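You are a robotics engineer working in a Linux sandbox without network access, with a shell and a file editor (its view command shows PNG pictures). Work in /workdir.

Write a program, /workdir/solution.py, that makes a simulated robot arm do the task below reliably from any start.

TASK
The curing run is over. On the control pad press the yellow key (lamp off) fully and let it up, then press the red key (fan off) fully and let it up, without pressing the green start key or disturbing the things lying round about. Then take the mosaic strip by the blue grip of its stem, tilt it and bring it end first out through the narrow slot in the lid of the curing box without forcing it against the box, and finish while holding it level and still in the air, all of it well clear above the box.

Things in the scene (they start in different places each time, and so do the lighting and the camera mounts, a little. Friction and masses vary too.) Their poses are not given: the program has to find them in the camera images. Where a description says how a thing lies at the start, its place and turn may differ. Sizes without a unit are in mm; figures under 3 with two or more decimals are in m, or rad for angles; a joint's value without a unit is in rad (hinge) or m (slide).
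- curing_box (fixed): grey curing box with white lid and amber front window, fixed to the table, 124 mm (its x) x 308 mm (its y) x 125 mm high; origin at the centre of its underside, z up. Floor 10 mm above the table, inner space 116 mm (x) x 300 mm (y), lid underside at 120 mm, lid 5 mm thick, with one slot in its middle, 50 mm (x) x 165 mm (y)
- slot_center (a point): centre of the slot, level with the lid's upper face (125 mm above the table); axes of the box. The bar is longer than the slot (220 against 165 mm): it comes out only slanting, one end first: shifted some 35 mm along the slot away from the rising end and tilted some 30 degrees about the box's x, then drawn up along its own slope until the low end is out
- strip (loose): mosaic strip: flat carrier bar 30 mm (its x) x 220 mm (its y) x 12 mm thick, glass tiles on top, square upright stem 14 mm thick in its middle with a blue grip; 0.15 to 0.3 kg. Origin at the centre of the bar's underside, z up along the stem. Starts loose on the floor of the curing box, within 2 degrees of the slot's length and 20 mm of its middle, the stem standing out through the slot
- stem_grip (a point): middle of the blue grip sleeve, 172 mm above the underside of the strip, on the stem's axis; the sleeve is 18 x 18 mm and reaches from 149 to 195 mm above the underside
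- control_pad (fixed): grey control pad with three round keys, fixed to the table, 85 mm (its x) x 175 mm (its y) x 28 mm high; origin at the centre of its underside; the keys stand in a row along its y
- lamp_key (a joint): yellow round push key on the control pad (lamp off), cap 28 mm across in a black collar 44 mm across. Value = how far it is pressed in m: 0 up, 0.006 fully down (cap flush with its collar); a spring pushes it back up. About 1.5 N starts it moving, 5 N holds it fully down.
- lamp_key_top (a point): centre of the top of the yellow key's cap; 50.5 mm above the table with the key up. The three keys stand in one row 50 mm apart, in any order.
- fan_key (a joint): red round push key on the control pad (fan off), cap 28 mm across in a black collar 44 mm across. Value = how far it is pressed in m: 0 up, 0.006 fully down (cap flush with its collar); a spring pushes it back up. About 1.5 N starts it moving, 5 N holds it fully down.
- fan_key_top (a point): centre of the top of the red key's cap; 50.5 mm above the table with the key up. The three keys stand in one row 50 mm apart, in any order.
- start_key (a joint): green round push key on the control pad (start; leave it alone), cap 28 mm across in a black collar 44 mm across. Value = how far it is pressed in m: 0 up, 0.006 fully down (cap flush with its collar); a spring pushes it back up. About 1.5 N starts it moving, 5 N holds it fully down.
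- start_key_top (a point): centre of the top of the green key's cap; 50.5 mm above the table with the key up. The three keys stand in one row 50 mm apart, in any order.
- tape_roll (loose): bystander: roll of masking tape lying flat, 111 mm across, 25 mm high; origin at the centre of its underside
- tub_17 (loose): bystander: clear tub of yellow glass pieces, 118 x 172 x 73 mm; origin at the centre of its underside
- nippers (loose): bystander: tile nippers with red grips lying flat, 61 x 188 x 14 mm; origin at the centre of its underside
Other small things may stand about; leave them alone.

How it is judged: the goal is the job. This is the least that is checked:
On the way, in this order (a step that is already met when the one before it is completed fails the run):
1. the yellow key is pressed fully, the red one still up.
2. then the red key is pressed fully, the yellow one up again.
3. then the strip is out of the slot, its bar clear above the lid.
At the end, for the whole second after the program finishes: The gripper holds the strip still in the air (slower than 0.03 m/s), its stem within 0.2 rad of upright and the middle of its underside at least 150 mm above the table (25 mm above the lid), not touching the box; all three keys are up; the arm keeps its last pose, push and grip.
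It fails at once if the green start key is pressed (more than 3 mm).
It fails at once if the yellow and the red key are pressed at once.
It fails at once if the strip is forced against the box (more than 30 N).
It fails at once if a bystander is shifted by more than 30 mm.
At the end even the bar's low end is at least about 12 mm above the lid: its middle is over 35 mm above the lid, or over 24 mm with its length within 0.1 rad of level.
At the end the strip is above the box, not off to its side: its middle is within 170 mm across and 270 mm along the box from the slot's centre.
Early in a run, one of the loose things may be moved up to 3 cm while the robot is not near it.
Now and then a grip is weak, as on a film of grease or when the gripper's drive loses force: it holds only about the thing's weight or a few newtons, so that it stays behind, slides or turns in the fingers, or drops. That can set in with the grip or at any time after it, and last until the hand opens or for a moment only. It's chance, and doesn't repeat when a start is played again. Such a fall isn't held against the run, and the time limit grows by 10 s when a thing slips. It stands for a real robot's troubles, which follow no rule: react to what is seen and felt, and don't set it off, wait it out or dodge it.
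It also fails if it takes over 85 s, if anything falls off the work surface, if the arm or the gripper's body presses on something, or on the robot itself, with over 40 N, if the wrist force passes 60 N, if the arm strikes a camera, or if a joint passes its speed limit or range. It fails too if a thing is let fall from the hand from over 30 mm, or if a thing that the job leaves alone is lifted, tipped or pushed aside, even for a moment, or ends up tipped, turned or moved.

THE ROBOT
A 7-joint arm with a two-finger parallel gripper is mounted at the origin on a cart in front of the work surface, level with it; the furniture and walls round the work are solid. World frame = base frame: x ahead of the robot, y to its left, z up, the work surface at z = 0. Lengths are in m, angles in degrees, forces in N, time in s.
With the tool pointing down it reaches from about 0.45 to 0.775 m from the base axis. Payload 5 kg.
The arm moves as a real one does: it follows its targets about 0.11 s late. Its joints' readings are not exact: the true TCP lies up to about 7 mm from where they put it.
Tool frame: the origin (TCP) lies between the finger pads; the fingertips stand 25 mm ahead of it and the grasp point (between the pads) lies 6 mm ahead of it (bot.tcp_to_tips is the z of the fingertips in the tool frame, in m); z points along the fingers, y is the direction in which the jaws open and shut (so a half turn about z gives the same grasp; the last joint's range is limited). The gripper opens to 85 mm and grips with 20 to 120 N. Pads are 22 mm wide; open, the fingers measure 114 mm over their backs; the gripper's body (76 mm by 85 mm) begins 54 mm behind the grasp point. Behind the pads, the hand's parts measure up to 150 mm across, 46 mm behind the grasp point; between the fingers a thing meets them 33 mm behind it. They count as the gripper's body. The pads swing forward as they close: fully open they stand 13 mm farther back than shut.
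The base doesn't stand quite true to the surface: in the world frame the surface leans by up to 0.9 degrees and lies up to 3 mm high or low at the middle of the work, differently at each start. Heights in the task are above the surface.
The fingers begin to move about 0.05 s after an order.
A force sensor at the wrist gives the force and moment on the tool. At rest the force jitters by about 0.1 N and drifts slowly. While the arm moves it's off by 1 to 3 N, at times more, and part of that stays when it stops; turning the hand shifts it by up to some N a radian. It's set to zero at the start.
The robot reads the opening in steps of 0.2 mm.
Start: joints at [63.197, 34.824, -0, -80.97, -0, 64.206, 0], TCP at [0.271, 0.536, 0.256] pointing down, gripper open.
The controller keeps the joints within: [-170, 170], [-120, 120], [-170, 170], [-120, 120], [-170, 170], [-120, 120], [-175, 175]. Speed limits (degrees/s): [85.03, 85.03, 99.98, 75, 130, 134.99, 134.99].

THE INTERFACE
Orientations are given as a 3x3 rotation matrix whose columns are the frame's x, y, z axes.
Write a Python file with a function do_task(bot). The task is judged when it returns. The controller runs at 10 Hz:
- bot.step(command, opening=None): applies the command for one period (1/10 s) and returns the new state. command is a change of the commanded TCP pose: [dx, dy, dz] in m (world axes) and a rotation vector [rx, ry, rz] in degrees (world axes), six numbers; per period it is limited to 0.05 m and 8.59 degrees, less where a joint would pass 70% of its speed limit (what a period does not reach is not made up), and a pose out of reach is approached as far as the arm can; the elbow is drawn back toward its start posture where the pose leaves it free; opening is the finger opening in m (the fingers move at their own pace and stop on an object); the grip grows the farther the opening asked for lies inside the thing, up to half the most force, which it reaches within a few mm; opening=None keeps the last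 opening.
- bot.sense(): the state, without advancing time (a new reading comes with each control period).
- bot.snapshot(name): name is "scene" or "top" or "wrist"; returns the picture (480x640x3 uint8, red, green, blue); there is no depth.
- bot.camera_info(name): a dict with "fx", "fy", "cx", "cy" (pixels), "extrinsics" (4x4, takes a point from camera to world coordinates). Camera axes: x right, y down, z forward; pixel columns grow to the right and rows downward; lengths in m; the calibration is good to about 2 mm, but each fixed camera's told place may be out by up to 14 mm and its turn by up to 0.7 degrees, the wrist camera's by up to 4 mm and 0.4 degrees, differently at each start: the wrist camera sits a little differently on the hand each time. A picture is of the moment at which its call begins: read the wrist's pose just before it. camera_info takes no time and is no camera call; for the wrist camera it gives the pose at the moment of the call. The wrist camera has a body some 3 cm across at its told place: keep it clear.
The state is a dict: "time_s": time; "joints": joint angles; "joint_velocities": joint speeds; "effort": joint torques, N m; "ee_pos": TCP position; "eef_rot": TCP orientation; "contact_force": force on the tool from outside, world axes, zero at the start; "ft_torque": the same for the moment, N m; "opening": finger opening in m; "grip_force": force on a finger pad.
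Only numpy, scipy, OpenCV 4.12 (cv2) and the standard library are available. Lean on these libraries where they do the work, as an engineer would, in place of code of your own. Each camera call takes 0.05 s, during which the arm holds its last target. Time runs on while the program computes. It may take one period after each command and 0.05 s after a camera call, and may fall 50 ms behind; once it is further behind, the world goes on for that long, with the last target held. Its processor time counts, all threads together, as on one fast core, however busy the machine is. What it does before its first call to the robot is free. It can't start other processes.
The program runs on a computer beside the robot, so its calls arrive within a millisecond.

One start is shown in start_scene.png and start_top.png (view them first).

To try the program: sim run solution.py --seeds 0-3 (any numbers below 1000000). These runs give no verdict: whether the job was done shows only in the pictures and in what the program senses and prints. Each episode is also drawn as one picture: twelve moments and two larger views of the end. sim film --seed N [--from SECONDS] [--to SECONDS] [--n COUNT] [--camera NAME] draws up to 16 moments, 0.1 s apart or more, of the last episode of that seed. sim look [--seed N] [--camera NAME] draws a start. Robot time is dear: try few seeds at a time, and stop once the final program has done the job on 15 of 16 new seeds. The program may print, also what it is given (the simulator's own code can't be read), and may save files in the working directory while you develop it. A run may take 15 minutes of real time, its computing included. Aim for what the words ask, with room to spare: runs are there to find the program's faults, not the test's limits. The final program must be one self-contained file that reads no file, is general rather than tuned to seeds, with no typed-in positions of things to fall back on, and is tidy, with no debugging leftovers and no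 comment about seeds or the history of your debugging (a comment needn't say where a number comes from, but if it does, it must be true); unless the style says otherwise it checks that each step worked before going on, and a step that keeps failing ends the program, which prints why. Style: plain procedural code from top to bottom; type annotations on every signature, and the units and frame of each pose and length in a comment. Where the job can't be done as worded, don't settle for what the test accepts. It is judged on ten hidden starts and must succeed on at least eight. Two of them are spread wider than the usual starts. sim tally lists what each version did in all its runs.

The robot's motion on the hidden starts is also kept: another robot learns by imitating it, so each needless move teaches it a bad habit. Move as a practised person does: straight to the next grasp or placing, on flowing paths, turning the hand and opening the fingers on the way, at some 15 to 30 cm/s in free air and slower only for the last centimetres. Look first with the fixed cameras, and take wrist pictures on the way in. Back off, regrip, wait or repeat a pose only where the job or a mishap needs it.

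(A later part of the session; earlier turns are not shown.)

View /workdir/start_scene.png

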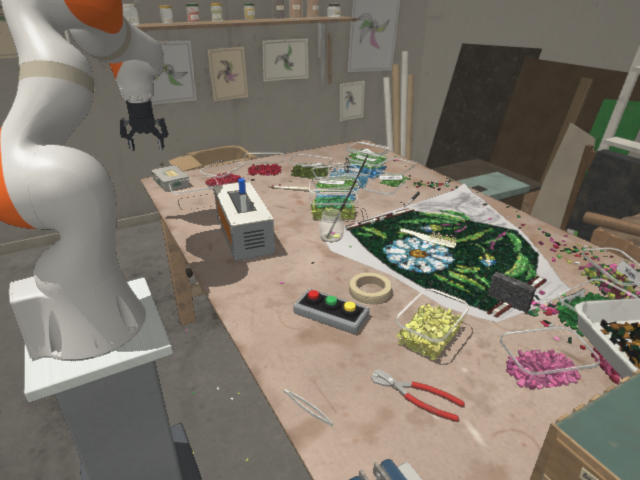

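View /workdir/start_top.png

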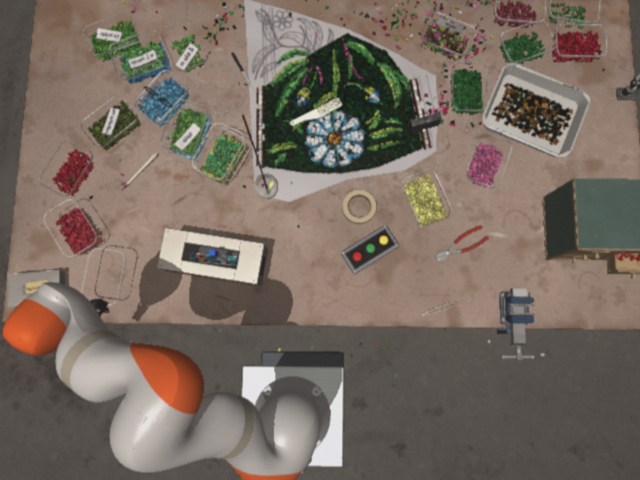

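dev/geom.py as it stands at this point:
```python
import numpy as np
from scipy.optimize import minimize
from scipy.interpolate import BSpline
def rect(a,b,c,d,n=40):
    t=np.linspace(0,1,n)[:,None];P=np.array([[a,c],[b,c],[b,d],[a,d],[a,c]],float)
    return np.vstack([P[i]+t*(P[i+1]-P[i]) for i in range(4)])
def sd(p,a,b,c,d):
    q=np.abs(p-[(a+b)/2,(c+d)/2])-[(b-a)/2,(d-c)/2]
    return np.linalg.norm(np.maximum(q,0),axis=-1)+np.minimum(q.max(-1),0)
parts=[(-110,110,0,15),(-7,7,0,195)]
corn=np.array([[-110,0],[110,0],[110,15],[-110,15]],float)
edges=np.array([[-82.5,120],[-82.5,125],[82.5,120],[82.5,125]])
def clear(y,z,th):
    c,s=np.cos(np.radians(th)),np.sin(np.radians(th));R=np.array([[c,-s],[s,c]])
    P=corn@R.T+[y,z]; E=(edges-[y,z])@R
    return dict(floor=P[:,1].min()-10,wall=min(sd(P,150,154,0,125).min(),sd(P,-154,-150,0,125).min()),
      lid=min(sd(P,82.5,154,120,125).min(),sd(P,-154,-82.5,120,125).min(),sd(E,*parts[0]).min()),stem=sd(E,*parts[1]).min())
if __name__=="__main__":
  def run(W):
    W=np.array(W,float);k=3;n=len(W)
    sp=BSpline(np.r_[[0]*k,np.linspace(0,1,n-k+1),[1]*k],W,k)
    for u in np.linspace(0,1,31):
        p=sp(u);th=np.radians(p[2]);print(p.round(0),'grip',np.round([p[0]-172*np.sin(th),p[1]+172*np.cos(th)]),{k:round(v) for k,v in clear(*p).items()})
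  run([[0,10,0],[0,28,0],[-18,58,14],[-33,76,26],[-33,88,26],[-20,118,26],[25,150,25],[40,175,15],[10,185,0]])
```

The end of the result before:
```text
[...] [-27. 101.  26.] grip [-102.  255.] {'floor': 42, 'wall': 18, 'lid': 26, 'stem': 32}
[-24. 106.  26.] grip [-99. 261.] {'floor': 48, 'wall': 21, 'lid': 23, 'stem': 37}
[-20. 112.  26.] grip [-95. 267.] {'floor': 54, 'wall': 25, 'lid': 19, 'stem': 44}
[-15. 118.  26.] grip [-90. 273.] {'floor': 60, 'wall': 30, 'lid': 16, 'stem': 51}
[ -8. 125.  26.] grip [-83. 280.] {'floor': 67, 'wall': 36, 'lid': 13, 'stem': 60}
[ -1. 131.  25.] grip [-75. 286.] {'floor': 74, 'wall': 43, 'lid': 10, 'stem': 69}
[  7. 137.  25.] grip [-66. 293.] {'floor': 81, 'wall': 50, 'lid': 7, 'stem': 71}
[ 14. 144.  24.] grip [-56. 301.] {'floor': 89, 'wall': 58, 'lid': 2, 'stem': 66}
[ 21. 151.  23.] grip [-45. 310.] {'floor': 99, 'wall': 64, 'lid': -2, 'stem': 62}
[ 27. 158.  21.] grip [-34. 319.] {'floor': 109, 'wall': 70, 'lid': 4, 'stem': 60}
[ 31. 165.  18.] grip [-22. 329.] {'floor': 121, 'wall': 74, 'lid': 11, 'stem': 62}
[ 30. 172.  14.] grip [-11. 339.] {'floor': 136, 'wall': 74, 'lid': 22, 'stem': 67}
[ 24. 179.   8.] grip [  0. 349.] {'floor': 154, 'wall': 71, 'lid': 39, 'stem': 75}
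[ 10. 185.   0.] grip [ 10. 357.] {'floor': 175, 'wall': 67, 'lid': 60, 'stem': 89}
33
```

```bash
cd /workdir; cat > dev/opt.py <<'E'
from geom import *
k=3
def sp(W):
    n=len(W);return BSpline(np.r_[[0]*k,np.linspace(0,1,n-k+1),[1]*k],np.array(W,float),k)
def show(W):
    for u in np.linspace(0,1,31):
        p=sp(W)(u);th=np.radians(p[2]);print(p.round(0),'grip',np.round([p[0]-172*np.sin(th),p[1]+172*np.cos(th)]),{k:round(v) for k,v in clear(*p).items()})
show([[0,10,0],[0,26,0],[-22,50,15],[-33,70,26],[-33,88,27],[-10,108,27],[30,132,27],[52,152,27],[50,178,20],[15,185,0]])
E
cd dev; python3 opt.py; cd ../pics; python3 -c "
import cv2,numpy as np
im=[cv2.imread(f'look_{i}.png')[150:330,100:500] for i in range(9,33)]
cv2.imwrite('m.png',np.vstack([np.hstack(im[i:i+4]) for i in range(0,24,4)]))
"
```

View /workdir/pics/m.png

```text
[ 0. 10.  0.] grip [  0. 182.] {'floor': 0, 'wall': 40, 'lid': 95, 'stem': 76}
[-2. 21.  1.] grip [ -5. 193.] {'floor': 8, 'wall': 38, 'lid': 82, 'stem': 72}
[-6. 30.  4.] grip [-18. 202.] {'floor': 12, 'wall': 34, 'lid': 68, 'stem': 63}
[-11.  38.   8.] grip [-34. 209.] {'floor': 13, 'wall': 28, 'lid': 52, 'stem': 52}
[-17.  45.  12.] grip [-52. 214.] {'floor': 13, 'wall': 22, 'lid': 37, 'stem': 41}
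[-22.  52.  16.] grip [-68. 217.] {'floor': 12, 'wall': 18, 'lid': 24, 'stem': 32}
[-25.  57.  19.] grip [-81. 220.] {'floor': 12, 'wall': 16, 'lid': 16, 'stem': 25}
[-28.  62.  21.] grip [-91. 223.] {'floor': 12, 'wall': 14, 'lid': 14, 'stem': 21}
[-30.  67.  23.] grip [-99. 225.] {'floor': 13, 'wall': 13, 'lid': 15, 'stem': 18}
[-32.  72.  25.] grip [-104.  228.] {'floor': 15, 'wall': 12, 'lid': 15, 'stem': 17}
[-32.  76.  26.] grip [-107.  231.] {'floor': 18, 'wall': 12, 'lid': 16, 'stem': 17}
[-32.  80.  26.] grip [-109.  234.] {'floor': 21, 'wall': 13, 'lid': 17, 'stem': 18}
[-31.  85.  27.] grip [-108.  238.] {'floor': 25, 'wall': 14, 'lid': 18, 'stem': 21}
[-29.  89.  27.] grip [-106.  242.] {'floor': 29, 'wall': 16, 'lid': 19, 'stem': 25}
[-25.  93.  27.] grip [-103.  247.] {'floor': 34, 'wall': 20, 'lid': 21, 'stem': 30}
[-21.  98.  27.] grip [-99. 251.] {'floor': 38, 'wall': 24, 'lid': 23, 'stem': 36}
[-15. 103.  27.] grip [-93. 256.] {'floor': 43, 'wall': 30, 'lid': 25, 'stem': 43}
[ -8. 108.  27.] grip [-86. 261.] {'floor': 48, 'wall': 37, 'lid': 26, 'stem': 51}
[ -1. 113.  27.] grip [-79. 266.] {'floor': 53, 'wall': 45, 'lid': 27, 'stem': 61}
[  8. 118.  27.] grip [-70. 272.] {'floor': 59, 'wall': 53, 'lid': 27, 'stem': 69}
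[ 16. 124.  27.] grip [-62. 277.] {'floor': 64, 'wall': 61, 'lid': 26, 'stem': 60}
[ 24. 129.  27.] grip [-54. 282.] {'floor': 69, 'wall': 61, 'lid': 25, 'stem': 53}
[ 31. 134.  27.] grip [-47. 287.] {'floor': 74, 'wall': 63, 'lid': 24, 'stem': 47}
[ 37. 139.  27.] grip [-41. 293.] {'floor': 80, 'wall': 66, 'lid': 23, 'stem': 43}
[ 42. 145.  27.] grip [-35. 298.] {'floor': 85, 'wall': 70, 'lid': 23, 'stem': 41}
[ 46. 150.  26.] grip [-29. 305.] {'floor': 92, 'wall': 74, 'lid': 23, 'stem': 42}
[ 48. 157.  25.] grip [-24. 313.] {'floor': 101, 'wall': 78, 'lid': 25, 'stem': 45}
[ 49. 165.  23.] grip [-18. 323.] {'floor': 112, 'wall': 82, 'lid': 26, 'stem': 50}
[ 45. 172.  19.] grip [-10. 335.] {'floor': 127, 'wall': 83, 'lid': 26, 'stem': 58}
[ 34. 179.  11.] grip [  0. 348.] {'floor': 147, 'wall': 77, 'lid': 34, 'stem': 69}
[ 15. 185.   0.] grip [ 15. 357.] {'floor': 175, 'wall': 65, 'lid': 60, 'stem': 85}
```

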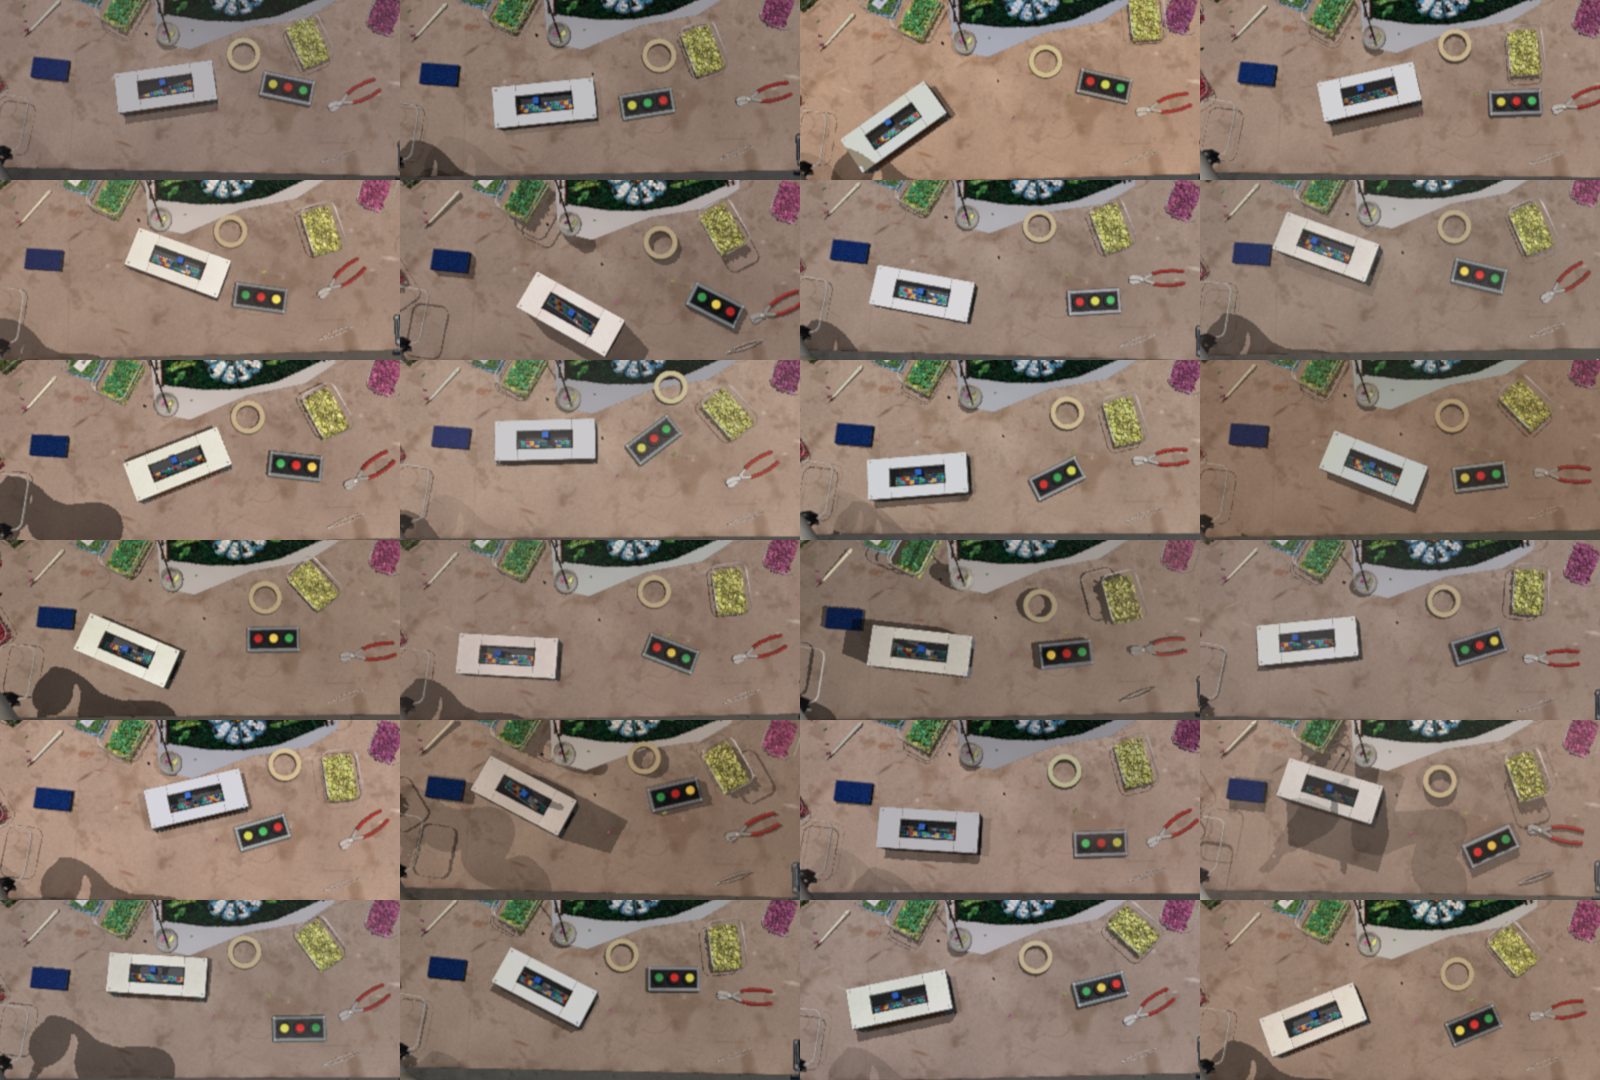

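```bash
cd /workdir; cat > dev/per.py <<'E'
import itertools
import numpy as np, cv2
from scipy.spatial.transform import Rotation as Rot
def project(view,P):
    img,K,T=view
    q=(np.asarray(P)-T[:3,3])@T[:3,:3]
    return q[...,:2]/q[...,2:]*np.diag(K)[:2]+K[:2,2]
def plan_view(view,origin,size,z,res):
    img,K,T=view
    A=np.array([[res,0,origin[0]],[0,res,origin[1]],[0,0,z],[0,0,1]])
    H=K@np.linalg.inv(T)[:3]@A
    return cv2.warpPerspective(img,H,(int(size[0]/res),int(size[1]/res)),flags=cv2.INTER_LINEAR|cv2.WARP_INVERSE_MAP)
HUE={'red':0,'yellow':26,'green':68}
def find_keys(view,origin,size,res):
    im=plan_view(view,origin,size,0.0505,res)
    hsv=cv2.cvtColor(im,cv2.COLOR_RGB2HSV).astype(int)
    c={}
    for n,h in HUE.items():
        m=(abs((hsv[...,0]-h+90)%180-90)<14)&(hsv[...,1]>115)&(hsv[...,2]>60)
        _,lab,st,cen=cv2.connectedComponentsWithStats(m.astype(np.uint8))
        d=2*np.sqrt(st[:,4]/np.pi)*res
        ok=(d>0.018)&(d<0.040)&(st[:,2:4].max(1)*res<0.046)
        c[n]=[(origin+cen[i]*res,d[i]) for i in np.flatnonzero(ok)]
    best=None
    for tri in itertools.product(*c.values()):
        p=np.array([t[0] for t in tri]);q=p-p.mean(0);ax=np.linalg.svd(q)[2][0]
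        e=np.linalg.norm(q-np.outer((np.argsort(np.argsort(q@ax))-1)*0.05,ax))
        if best is None or e<best[0]:best=(e,p,[t[1] for t in tri])
    return best
def find_box(view):
    res=0.004;origin=np.array([0.15,-0.55]);
    im=plan_view(view,origin,(0.8,1.3),0.125,res)
    g=np.log(im.min(2).astype(np.float32)+20)
    u=(np.arange(91)-45)*res;X,Y=np.meshgrid(u,u);best=(-9,)
    for a in np.radians(np.arange(-90,90,4)):
        x=abs(X*np.cos(a)+Y*np.sin(a));y=abs(-X*np.sin(a)+Y*np.cos(a))
        t=((x<.062)&(y<.154)&~((x<.025)&(y<.0825))).astype(np.float32)
        m=(x<.08)&(y<.172); t=((t-t[m].mean())*m).astype(np.float32)
        s=cv2.matchTemplate(g,t,cv2.TM_CCORR)/np.abs(t).sum()*2
        _,v,_,l=cv2.minMaxLoc(s)
        if v>best[0]:best=(v,origin+(np.array(l)+45)*res,a)
    return best
if __name__=="__main__":
    import time
    K=np.array([[557,0,330.6],[0,557,237.8],[0,0,1]])
    T=np.array([[-0.0031,-0.9878,0.1557,0.2973],[-1,0.0041,0.0066,-0.1072],[-0.0071,-0.1556,-0.9878,1.818],[0,0,0,1]])
    np.set_printoptions(precision=3,suppress=True)
    for s,i in enumerate([*range(1,7),*range(9,33)]):
        v=(cv2.imread(f'../pics/look_{i}.png')[...,::-1].copy(),K,T)
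        t=time.process_time();k=find_keys(v,np.array([.25,-.7]),(.65,1.4),.002);b=find_box(v)
        print(s,round(k[0],4),k[1].mean(0),np.array(k[2]),round(b[0],2),b[1],np.degrees(b[2]).round(),round(time.process_time()-t,2))
E
cd dev; python3 per.py
```

```text
0 0.0003 [ 0.509 -0.283] [0.034 0.034 0.029] 0.69 [0.558 0.142] -22.0 0.13
1 0.0003 [ 0.552 -0.213] [0.034 0.035 0.03 ] 0.81 [0.594 0.166] -10.0 0.05
2 0.0005 [ 0.541 -0.282] [0.033 0.034 0.03 ] 0.86 [0.594 0.218] -6.0 0.05
3 0.0004 [ 0.562 -0.2  ] [0.03  0.031 0.027] 0.76 [0.49  0.206] 22.0 0.05
4 0.0004 [ 0.424 -0.254] [0.033 0.032 0.029] 0.71 [0.522 0.222] 6.0 0.05
5 0.001 [ 0.538 -0.286] [0.032 0.031 0.028] 0.67 [0.518 0.238] -2.0 0.05
6 0.0009 [ 0.578 -0.278] [0.03  0.029 0.023] 0.54 [0.57  0.106] 6.0 0.05
7 0.0006 [ 0.529 -0.148] [0.033 0.032 0.028] 0.67 [0.522 0.17 ] 6.0 0.05
8 0.0006 [ 0.587 -0.334] [0.033 0.032 0.029] 0.79 [0.45  0.322] 34.0 0.05
9 0.0007 [ 0.532 -0.369] [0.032 0.032 0.03 ] 0.8 [0.554 0.094] 14.0 0.05
Traceback (most recent call last):
  File "/workdir/dev/per.py", line 51, in <module>
    print(s,round(k[0],4),k[1].mean(0),np.array(k[2]),round(b[0],2),b[1],np.degrees(b[2]).round(),round(time.process_time()-t,2))
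                  ~^^^
TypeError: 'NoneType' object is not subscriptable
```

```bash
cd /workdir/dev; cat > t.py <<'E'
from per import *
K=np.array([[557,0,330.6],[0,557,237.8],[0,0,1]])
T=np.array([[-0.0031,-0.9878,0.1557,0.2973],[-1,0.0041,0.0066,-0.1072],[-0.0071,-0.1556,-0.9878,1.818],[0,0,0,1]])
for s,i in enumerate([*range(1,7),*range(9,33)]):
    v=(cv2.imread(f'../pics/look_{i}.png')[...,::-1].copy(),K,T)
    k=find_keys(v,np.array([.25,-.7]),(.65,1.4),.002)
    if k is None: print(s,None);continue
    hsv=cv2.cvtColor(v[0],cv2.COLOR_RGB2HSV)
    px=project(v,np.c_[k[1],[.0505]*3]).round().astype(int)
    print(s,round(k[0],4),[hsv[y,x].tolist() for x,y in px],np.round(k[2],3),np.round(find_box(v)[0],2))
im=cv2.imread('../pics/look_13.png');print(cv2.cvtColor(im,cv2.COLOR_BGR2HSV)[267,340:382:2])
E
python3 t.py
```

```text
0 0.0003 [[1, 192, 199], [24, 159, 232], [66, 140, 144]] [0.034 0.034 0.029] 0.69
1 0.0003 [[1, 195, 207], [26, 160, 225], [65, 140, 144]] [0.034 0.035 0.03 ] 0.81
2 0.0005 [[1, 195, 184], [23, 168, 227], [65, 141, 145]] [0.033 0.034 0.03 ] 0.86
3 0.0004 [[1, 182, 207], [23, 153, 235], [66, 131, 175]] [0.03  0.031 0.027] 0.76
4 0.0004 [[1, 179, 198], [30, 152, 205], [66, 139, 172]] [0.033 0.032 0.029] 0.71
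5 0.001 [[1, 183, 191], [31, 142, 200], [65, 131, 185]] [0.032 0.031 0.028] 0.67
6 0.0009 [[1, 167, 171], [29, 136, 176], [65, 123, 154]] [0.03  0.029 0.023] 0.54
7 0.0006 [[1, 180, 184], [29, 147, 191], [67, 135, 162]] [0.033 0.032 0.028] 0.67
8 0.0006 [[1, 185, 199], [31, 148, 209], [65, 141, 179]] [0.033 0.032 0.029] 0.79
9 0.0007 [[1, 185, 198], [27, 154, 209], [66, 136, 176]] [0.032 0.032 0.03 ] 0.8
10 None
11 0.0003 [[1, 196, 169], [24, 165, 226], [67, 146, 140]] [0.033 0.034 0.031] 0.78
12 0.0014 [[1, 177, 208], [30, 147, 215], [67, 128, 187]] [0.031 0.03  0.027] 0.64
13 0.0004 [[1, 174, 218], [26, 145, 231], [66, 118, 164]] [0.031 0.031 0.023] 0.6
14 0.0005 [[1, 190, 224], [23, 160, 240], [65, 135, 176]] [0.033 0.034 0.029] 0.72
15 0.0006 [[2, 163, 194], [30, 127, 200], [64, 119, 172]] [0.03  0.028 0.022] 0.58
16 0.0008 [[1, 187, 199], [30, 147, 208], [66, 140, 157]] [0.032 0.031 0.028] 0.77
17 0.0006 [[1, 180, 183], [27, 153, 187], [62, 124, 142]] [0.033 0.032 0.024] 0.68
18 0.0009 [[1, 191, 184], [24, 160, 233], [65, 142, 156]] [0.033 0.034 0.03 ] 0.76
19 0.0009 [[1, 184, 187], [24, 158, 211], [66, 122, 152]] [0.032 0.032 0.026] 0.53
20 0.0014 [[1, 193, 161], [22, 167, 205], [65, 128, 132]] [0.033 0.033 0.025] 0.72
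21 0.0013 [[1, 186, 192], [26, 155, 206], [66, 124, 142]] [0.031 0.032 0.024] 0.66
22 0.001 [[1, 179, 206], [30, 147, 213], [66, 137, 186]] [0.033 0.031 0.028] 0.71
23 0.0014 [[1, 201, 160], [22, 172, 206], [65, 147, 125]] [0.032 0.034 0.03 ] 0.67
24 0.0004 [[2, 164, 169], [29, 135, 174], [65, 122, 170]] [0.03  0.028 0.022] 0.65
25 0.0009 [[1, 185, 205], [21, 165, 223], [64, 129, 142]] [0.033 0.033 0.024] 0.72
26 0.0006 [[1, 183, 206], [30, 142, 216], [67, 129, 146]] [0.031 0.03  0.024] 0.62
27 0.0011 [[1, 195, 194], [28, 158, 200], [66, 136, 135]] [0.033 0.033 0.029] 0.77
28 0.0005 [[1, 184, 213], [26, 150, 219], [68, 129, 160]] [0.033 0.032 0.027] 0.82
29 0.0007 [[1, 194, 213], [26, 156, 224], [65, 134, 143]] [0.034 0.034 0.029] 0.73
[[ 11  35  58]
 [ 61 100 105]
 [ 64 114 150]
 [ 63 112 157]
 [ 62  99 124]
 [ 17  28  64]
 [  4  34  60]
 [ 10  44  52]
 [  2 148 105]
 [  1 179 202]
 [  1 179 207]
 [  1 176 211]
 [  1 177 184]
 [  2  49  68]
 [ 10  39  59]
 [  0  32  55]
 [ 23 158 177]
 [ 26 153 238]
 [ 27 148 239]
 [ 27 150 237]
 [ 25 134 135]]
```

```bash
cd /workdir/dev; sed -i 's/(hsv\[...,1\]>115)&(hsv\[...,2\]>60)/(hsv[...,1]>75)\&(hsv[...,2]*hsv[...,1]>35*255)/' per.py; python3 t.py | awk '{print $1,$2,$(NF-3),$(NF-2),$(NF-1),$NF}' | head -30
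cat > explore.py <<'E'
import sys,pickle;sys.path.insert(0,'/workdir/dev')
from per import *
from scipy.interpolate import BSpline
np.set_printoptions(precision=4,suppress=True,linewidth=200)
def do_task(bot):
    views=[];log=[]
    def look(n,tag=''):
        s=bot.sense();c=bot.camera_info(n);im=bot.snapshot(n)
        v=(im,np.array([[c['fx'],0,c['cx']],[0,c['fy'],c['cy']],[0,0,1]]),np.array(c['extrinsics']))
        views.append((n,tag,v,s));return v
    s=bot.sense();cmd=[s['ee_pos'].copy(),s['eef_rot'].copy()]
    def step(p,R,o=None):
        s=bot.step(np.r_[p-cmd[0],Rot.from_matrix(R@cmd[1].T).as_rotvec(degrees=True)],o);cmd[:]=p.copy(),R.copy();log.append((s,p.copy(),R.copy()));return s
    def down(a):return Rot.from_euler('z',a).as_matrix()@np.diag([1,-1,-1.])
    def go(p,R,T,o=None,every=0,tag=''):
        p0,R0=cmd;rv=Rot.from_matrix(R@R0.T).as_rotvec();n=int(T*10)
        for i in range(1,n+1):
            u=.5-.5*np.cos(np.pi*i/n);step(p0+u*(np.array(p)-p0),Rot.from_rotvec(u*rv).as_matrix()@R0,o)
            if every and i%every==0:look('wrist',tag)
    v=look('top');look('scene')
    k=find_keys(v,np.array([.25,-.7]),(.65,1.4),.002)[1];_,b,a=find_box(v);print(k,b,a)
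    R=down(a)
    go([*b,.30],R,2.5,None,4,'over')
    go([*k[1],.18],R,2.5,0,4,'topad')
    for _ in range(3):step(*cmd)
    v=look('wrist','pad');r=find_keys(v,k.mean(0)-.12,(.24,.24),.001);print(r);k=r[1]
    go([*k[1],.09],R,1,0,3,'pad')
    for i in range(40):
        s=step(cmd[0]-[0,0,.001],R);print('p',cmd[0][2].round(4),s['ee_pos'],s['contact_force'])
        if s['contact_force'][2]>12:break
    look('wrist','press')
    go([*k[1],.30],R,1.5)
    go([*b,.28],R,2,.05,4,'back')
    for _ in range(4):step(*cmd)
    v=look('wrist','above')
    pickle.dump((views,log),open('/workdir/dev/ex.pkl','wb'))
E
cd ..; sim run dev/explore.py --seeds 0
```

```text
0 0.0002 0.034 0.03 ] 0.69
1 0.0004 0.034 0.03 ] 0.81
2 0.001 [0.032 0.033 0.029] 0.86
3 0.0007 [0.032 0.032 0.029] 0.76
4 0.0003 0.033 0.03 ] 0.71
5 0.0009 0.032 0.03 ] 0.67
6 0.0008 [0.031 0.031 0.027] 0.54
7 0.0005 0.032 0.03 ] 0.67
8 0.0008 0.033 0.03 ] 0.79
9 0.0007 0.032 0.03 ] 0.8
10 0.0014 [0.032 0.034 0.027] 0.58
11 0.0003 0.034 0.03 ] 0.78
12 0.0013 0.032 0.03 ] 0.64
13 0.0003 [0.032 0.033 0.028] 0.6
14 0.0004 0.034 0.03 ] 0.72
15 0.0005 [0.032 0.032 0.028] 0.58
16 0.001 [0.032 0.032 0.029] 0.77
17 0.0004 [0.033 0.033 0.028] 0.68
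18 0.001 0.034 0.03 ] 0.76
19 0.0009 [0.032 0.033 0.028] 0.53
20 0.0006 [0.032 0.033 0.027] 0.72
21 0.0017 [0.031 0.032 0.027] 0.66
22 0.0008 0.032 0.03 ] 0.71
23 0.0013 [0.033 0.034 0.029] 0.67
24 0.0002 [0.032 0.031 0.028] 0.65
25 0.001 [0.033 0.033 0.028] 0.72
26 0.0006 [0.032 0.032 0.027] 0.62
27 0.0009 [0.032 0.032 0.028] 0.77
28 0.0003 [0.033 0.033 0.029] 0.82
29 0.0008 [0.033 0.034 0.028] 0.73
seed 0: ran (14.75 s)
  peaks (forces smoothed over 0.04 s; joint_speed as a share of its limit): {'wrist_N': 49.73, 'joint_speed': 0.36}
  printed:
    [[ 0.4902 -0.329 ]
     [ 0.5093 -0.2827]
     [ 0.528  -0.2361]] [0.558 0.142] -0.3839724354387525
    (np.float64(0.0002148709778290481), array([[ 0.4922, -0.3292],
           [ 0.5098, -0.2828],
           [ 0.5277, -0.2359]]), [np.float64(0.03010891156869401), np.float64(0.030361578193306385), np.float64(0.02925093116572581)])
    p 0.089 [ 0.5098 -0.2827  0.0903] [ 1.0322 -1.4448 -0.4473]
    p 0.088 [ 0.5098 -0.2828  0.0891] [ 0.9715 -1.3541  0.2119]
    p 0.087 [ 0.5098 -0.2828  0.0881] [ 1.1175 -1.3638  0.0101]
    p 0.086 [ 0.5098 -0.2828  0.0871] [ 1.1415 -1.1644 -0.2605]
    p 0.085 [ 0.5098 -0.2828  0.0861] [ 1.0295 -1.0955 -0.2447]
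    p 0.084 [ 0.5098 -0.2828  0.0851] [ 1.2471 -0.9002 -0.1079]
    p 0.083 [ 0.5098 -0.2828  0.0841] [ 1.0383 -0.9302  0.129 ]
    p 0.082 [ 0.5098 -0.2828  0.0831] [ 0.7763 -1.3342  0.0142]
    p 0.081 [ 0.5098 -0.2828  0.0821] [ 1.2172 -0.9992  0.2078]
    p 0.08 [ 0.5098 -0.2828  0.0811] [ 0.835  -1.2304  0.0817]
    p 0.079 [ 0.5098 -0.2828  0.0801] [ 1.1097 -1.437   0.0584]
    p 0.078 [ 0.5098 -0.2828  0.0791] [ 0.8099 -1.5174  0.2416]
    p 0.077 [ 0.5099 -0.2828  0.0781] [ 0.8591 -0.946   1.5132]
    p 0.076 [ 0.5099 -0.2828  0.0771] [ 0.6708 -1.1338  1.9171]
    p 0.075 [ 0.5099 -0.2828  0.0761] [ 0.4295 -0.9881  2.7052]
    p 0.074 [ 0.5099 -0.2828  0.0751] [ 0.5875 -0.602   3.0243]
    p 0.073 [ 0.5099 -0.2828  0.0741] [ 0.1386 -0.6539  3.5716]
    p 0.072 [ 0.5099 -0.2828  0.0732] [-0.0242 -0.7074  4.4975]
    p 0.071 [ 0.5099 -0.2827  0.0722] [-1.0841  0.1937 11.3113]
    p 0.07 [ 0.51   -0.2828  0.0717] [-6.8227  3.2103 35.8265]
seed 0 drawn, picture: /workdir/pics/film_2_0.png
1 run
```

```bash
cd /workdir/dev; cat > t.py <<'E'
import pickle,cv2,numpy as np
np.set_printoptions(precision=4,suppress=True,linewidth=200)
views,log=pickle.load(open('ex.pkl','rb'))
w=[v for v in views if v[0]=='wrist'];print([(i,v[1]) for i,v in enumerate(w)])
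im=[cv2.resize(v[2][0][...,::-1],(400,300),interpolation=cv2.INTER_AREA) for v in w]
while len(im)%4:im.append(im[0]*0)
cv2.imwrite('m.png',np.vstack([np.hstack(im[i:i+4]) for i in range(0,len(im),4)]))
cv2.imwrite('a.png',cv2.resize(w[-1][2][0][...,::-1],None,fx=2,fy=2))
for s,p,R in log[:62]:print(round(s['time_s'],2),p,s['ee_pos']-p,s['contact_force'],s['ft_torque'],s['opening'],s['grip_force'])
E
python3 t.py
```

View /workdir/dev/m.png

View /workdir/dev/a.png

```text
[(0, 'over'), (1, 'over'), (2, 'over'), (3, 'over'), (4, 'over'), (5, 'over'), (6, 'topad'), (7, 'topad'), (8, 'topad'), (9, 'topad'), (10, 'topad'), (11, 'topad'), (12, 'pad'), (13, 'pad'), (14, 'pad'), (15, 'pad'), (16, 'press'), (17, 'back'), (18, 'back'), (19, 'back'), (20, 'back'), (21, 'back'), (22, 'above')]
0.2 [0.2717 0.534  0.2565] [-0.0009  0.0013 -0.0001] [-0.7062  0.583  -0.0679] [0.0123 0.0288 0.0016] 0.08547 0.0
0.3 [0.2751 0.5293 0.257 ] [-0.0031  0.0041 -0.0005] [-0.8777  0.5752  0.1791] [ 0.0285  0.0235 -0.002 ] 0.08547 0.0
0.4 [0.2806 0.5217 0.2579] [-0.0054  0.0073 -0.0008] [-1.1829  0.7075  0.4486] [ 0.0262  0.0317 -0.0012] 0.08547 0.0
0.5 [0.2883 0.5112 0.259 ] [-0.0076  0.0104 -0.0012] [-0.5408  0.7253  0.2549] [0.0349 0.0273 0.0113] 0.08547 0.0
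0.65 [0.298  0.498  0.2605] [-0.0086  0.0118 -0.0013] [-1.5121  2.6549 -0.0417] [0.0888 0.0573 0.0081] 0.08547 0.0
0.75 [0.3095 0.4822 0.2622] [-0.0115  0.0158 -0.0018] [-2.1963 -0.2106  0.6637] [0.0418 0.0239 0.007 ] 0.08547 0.0
0.85 [0.3227 0.4642 0.2642] [-0.0133  0.0185 -0.002 ] [ 0.0626 -0.7277  0.0645] [0.0279 0.0102 0.0031] 0.08547 0.0
0.95 [0.3373 0.4442 0.2665] [-0.0148  0.0207 -0.0023] [-0.8071 -0.5926 -1.0569] [ 0.0209  0.0111 -0.0067] 0.08547 0.0
1.1 [0.3531 0.4225 0.2689] [-0.0141  0.0196 -0.0021] [-1.3435  2.2131 -0.6781] [0.127  0.0841 0.0033] 0.08547 0.0
1.2 [0.3699 0.3996 0.2714] [-0.017   0.0237 -0.0026] [ 1.1249  1.7857 -0.7044] [0.0348 0.0145 0.0047] 0.08547 0.0
1.3 [0.3873 0.3756 0.2741] [-0.0179  0.0251 -0.0028] [-1.3637 -0.1093 -0.4691] [ 0.0122 -0.0008  0.0021] 0.08547 0.0
1.4 [0.4052 0.3511 0.2768] [-0.0184  0.0259 -0.0028] [ 0.4919  1.8401 -0.7581] [-0.0072 -0.023  -0.0149] 0.08547 0.0
1.55 [0.4233 0.3264 0.2795] [-0.0162  0.0226 -0.0025] [-1.4063  3.032  -0.0784] [ 0.126   0.0745 -0.0042] 0.08547 0.0
1.65 [0.4412 0.3019 0.2823] [-0.0183  0.0257 -0.0028] [0.7574 1.0471 1.255 ] [ 0.0078 -0.0164 -0.0126] 0.08547 0.0
1.75 [0.4587 0.278  0.2849] [-0.0182  0.0256 -0.0028] [ 0.6127  0.5889 -0.4762] [-0.0281 -0.0269 -0.0138] 0.08547 0.0
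1.85 [0.4755 0.255  0.2875] [-0.0175  0.0247 -0.0027] [ 1.926  -1.1409 -0.7273] [-0.0412 -0.0394 -0.0137] 0.08547 0.0
2.0 [0.4913 0.2333 0.2899] [-0.0143  0.0199 -0.0022] [-0.5081  1.1078 -0.0896] [0.0715 0.0584 0.0061] 0.08547 0.0
2.1 [0.5059 0.2133 0.2921] [-0.0152  0.0213 -0.0023] [ 0.5142 -0.6351  1.0068] [-0.0247 -0.0357 -0.0051] 0.08547 0.0
2.2 [0.519  0.1953 0.2941] [-0.014   0.0196 -0.0021] [-0.3265 -1.7274  0.1743] [-0.0392 -0.0443  0.0016] 0.08547 0.0
2.3 [0.5306 0.1796 0.2958] [-0.0124  0.0173 -0.0019] [ 1.19   -0.2291  0.8945] [-0.0568 -0.0605 -0.0124] 0.08547 0.0
2.45 [0.5402 0.1663 0.2973] [-0.0089  0.0123 -0.0014] [-0.002   0.8042 -0.6423] [0.0083 0.0042 0.0087] 0.08547 0.0
2.55 [0.5479 0.1558 0.2985] [-0.0083  0.0116 -0.0013] [ 0.9758 -1.4196 -0.1166] [-0.0631 -0.0591 -0.0189] 0.08547 0.0
2.65 [0.5535 0.1482 0.2993] [-0.0064  0.0088 -0.001 ] [ 1.6524 -1.7724 -0.0031] [-0.0741 -0.0356 -0.0133] 0.08547 0.0
2.75 [0.5569 0.1436 0.2998] [-0.0041  0.0056 -0.0006] [ 1.7453 -1.1158 -0.7826] [-0.0792 -0.0574 -0.0198] 0.08547 0.0
2.9 [0.558 0.142 0.3  ] [-0.0012  0.0017 -0.0002] [ 1.3765 -1.6596  0.0434] [-0.061  -0.0526 -0.0077] 0.08547 0.0
3.0 [0.5578 0.1403 0.2995] [-0.0001  0.0017  0.0003] [ 1.05   -1.79    0.0587] [-0.0453 -0.0466 -0.0227] 0.079772 0.0
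3.1 [0.5572 0.1353 0.2981] [0.0005 0.0045 0.0012] [ 1.4994 -0.1108  0.2577] [-0.0241 -0.0353 -0.0052] 0.06622 0.0
3.2 [0.5563 0.1271 0.2958] [0.0009 0.0079 0.0022] [ 0.7589 -0.9753  0.0883] [-0.0078 -0.0447 -0.0158] 0.051590000000000004 0.0
3.3 [0.555  0.1157 0.2926] [0.0013 0.0112 0.0031] [ 1.1414 -0.9815 -0.2485] [-0.0244 -0.0468 -0.0249] 0.03619 0.0
3.45 [0.5534 0.1014 0.2885] [0.0015 0.0127 0.0036] [0.8025 0.4482 1.1247] [ 0.0558 -0.0385 -0.0149] 0.012320000000000001 0.0
3.55 [0.5514 0.0844 0.2837] [0.0021 0.017  0.0048] [ 1.5014 -1.3231 -0.7778] [-0.0086 -0.0342 -0.0145] 0.000154 0.0
3.65 [0.5492 0.065  0.2782] [0.0024 0.0198 0.0056] [ 0.3288 -0.7798 -0.556 ] [-0.0137 -0.0269 -0.0214] 0.0 0.0
3.75 [0.5467 0.0434 0.2721] [0.0028 0.0221 0.0063] [ 1.0469 -0.8149 -0.3071] [-0.0263 -0.0465 -0.0038] 0.0 0.0
3.9 [0.544  0.0201 0.2655] [0.0026 0.021  0.006 ] [ 1.5003  0.6865 -0.4755] [ 0.0802 -0.0587 -0.0159] 0.0 0.0
4.0 [ 0.5412 -0.0047  0.2585] [0.0032 0.0254 0.0071] [ 0.018   0.1519 -0.2103] [-0.0117 -0.0409 -0.0018] 0.0 0.0
4.1 [ 0.5382 -0.0306  0.2512] [0.0034 0.0269 0.0076] [ 1.49   -1.7833  0.0372] [-0.0451 -0.0302 -0.0111] 0.0 0.0
4.2 [ 0.5352 -0.057   0.2438] [0.0035 0.0277 0.0078] [ 2.0046 -2.2066  1.0252] [-0.0447 -0.0497 -0.0135] 0.0 0.0
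4.35 [ 0.5321 -0.0837  0.2362] [0.003  0.0242 0.0069] [ 1.4848  0.565  -0.3087] [ 0.0819 -0.0608 -0.0051] 0.0 0.0
4.45 [ 0.5291 -0.1101  0.2288] [0.0035 0.0275 0.0078] [ 1.699   0.0383 -0.9919] [-0.0333 -0.0437 -0.012 ] 0.0 0.0
4.55 [ 0.5261 -0.136   0.2215] [0.0035 0.0273 0.0077] [ 2.1083 -0.0364 -1.189 ] [-0.0578 -0.0332 -0.0101] 0.0 0.0
4.65 [ 0.5233 -0.1608  0.2145] [0.0034 0.0264 0.0074] [ 1.7607 -1.53   -0.639 ] [-0.078  -0.0374 -0.0169] 0.0 0.0
4.8 [ 0.5206 -0.1841  0.2079] [0.0026 0.0214 0.006 ] [ 0.877   0.3746 -0.1254] [ 0.0634 -0.0566 -0.0167] 0.0 0.0
4.9 [ 0.5182 -0.2057  0.2018] [0.0029 0.0228 0.0064] [ 1.6305 -2.0146  0.4827] [-0.0656 -0.0342 -0.0113] 0.0 0.0
5.0 [ 0.5159 -0.2251  0.1963] [0.0026 0.021  0.006 ] [ 1.8169 -2.4089 -0.157 ] [-0.0765 -0.0226 -0.0059] 0.0 0.0
5.1 [ 0.514  -0.2421  0.1915] [0.0023 0.0185 0.0053] [-0.3556 -1.4972 -1.4369] [-0.0762 -0.0332 -0.0062] 0.0 0.0
5.25 [ 0.5123 -0.2564  0.1874] [0.0015 0.0132 0.0037] [ 1.069  -1.6508  0.5995] [-0.0065 -0.0475 -0.018 ] 0.0 0.0
5.35 [ 0.511  -0.2678  0.1842] [0.0015 0.0124 0.0035] [ 1.1239 -1.4839  0.6658] [-0.0724 -0.0248 -0.0227] 0.0 0.0
5.45 [ 0.5101 -0.276   0.1819] [0.0011 0.0094 0.0027] [ 0.4941 -1.9055  0.066 ] [-0.0869 -0.036  -0.0086] 0.0 0.0
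5.55 [ 0.5095 -0.281   0.1805] [0.0007 0.0061 0.0017] [ 0.8265 -1.5585  0.6747] [-0.0863 -0.0295 -0.019 ] 0.0 0.0
5.7 [ 0.5093 -0.2827  0.18  ] [0.0002 0.0018 0.0005] [ 0.891  -1.5657  0.0279] [-0.0639 -0.0448 -0.0059] 0.0 0.0
5.8 [ 0.5093 -0.2827  0.18  ] [0.     0.0004 0.0001] [ 1.0162 -1.4621 -0.2068] [-0.0742 -0.0402 -0.0174] 0.0 0.0
5.9 [ 0.5093 -0.2827  0.18  ] [-0.  0.  0.] [ 1.0018 -1.2746 -0.0243] [-0.0546 -0.0582 -0.0137] 0.0 0.0
6.0 [ 0.5093 -0.2827  0.18  ] [-0.  0. -0.] [ 1.2269 -1.1358 -0.0182] [-0.062  -0.0364 -0.0152] 0.0 0.0
6.15 [ 0.5093 -0.2827  0.1778] [ 0.     -0.      0.0018] [ 1.0477 -1.1772  0.4057] [-0.0574 -0.0551 -0.0224] 0.0 0.0
6.25 [ 0.5094 -0.2827  0.1714] [ 0.     -0.      0.0057] [ 0.5022 -1.5061  0.8481] [-0.0689 -0.0383 -0.0152] 0.0 0.0
6.35 [ 0.5094 -0.2827  0.1615] [ 0.0001 -0.0001  0.0096] [ 0.6846 -1.5342  1.2664] [-0.0495 -0.0355 -0.0215] 0.0 0.0
6.5 [ 0.5095 -0.2827  0.1489] [ 0.     -0.0001  0.0111] [ 0.0534 -1.6382  1.06  ] [-0.0668 -0.0158 -0.0057] 0.0 0.0
6.6 [ 0.5096 -0.2827  0.135 ] [ 0.     -0.0001  0.014 ] [ 0.5202 -1.935   0.1063] [-0.0691 -0.0357 -0.018 ] 0.0 0.0
6.7 [ 0.5097 -0.2827  0.1211] [ 0.     -0.0001  0.0146] [ 2.4348 -1.4648  0.8317] [-0.0651 -0.0491 -0.0064] 0.0 0.0
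6.85 [ 0.5097 -0.2827  0.1085] [-0.0001 -0.      0.0115] [ 1.8863 -1.4901  1.777 ] [-0.0599 -0.0555 -0.0186] 0.0 0.0
6.95 [ 0.5098 -0.2828  0.0986] [-0.     -0.      0.0109] [ 0.5791 -1.3407  0.3304] [-0.07   -0.0216 -0.0104] 0.0 0.0
7.05 [ 0.5098 -0.2828  0.0922] [-0.0001  0.      0.0076] [ 0.9166 -1.7875 -0.1229] [-0.0607 -0.0246 -0.0156] 0.0 0.0
```

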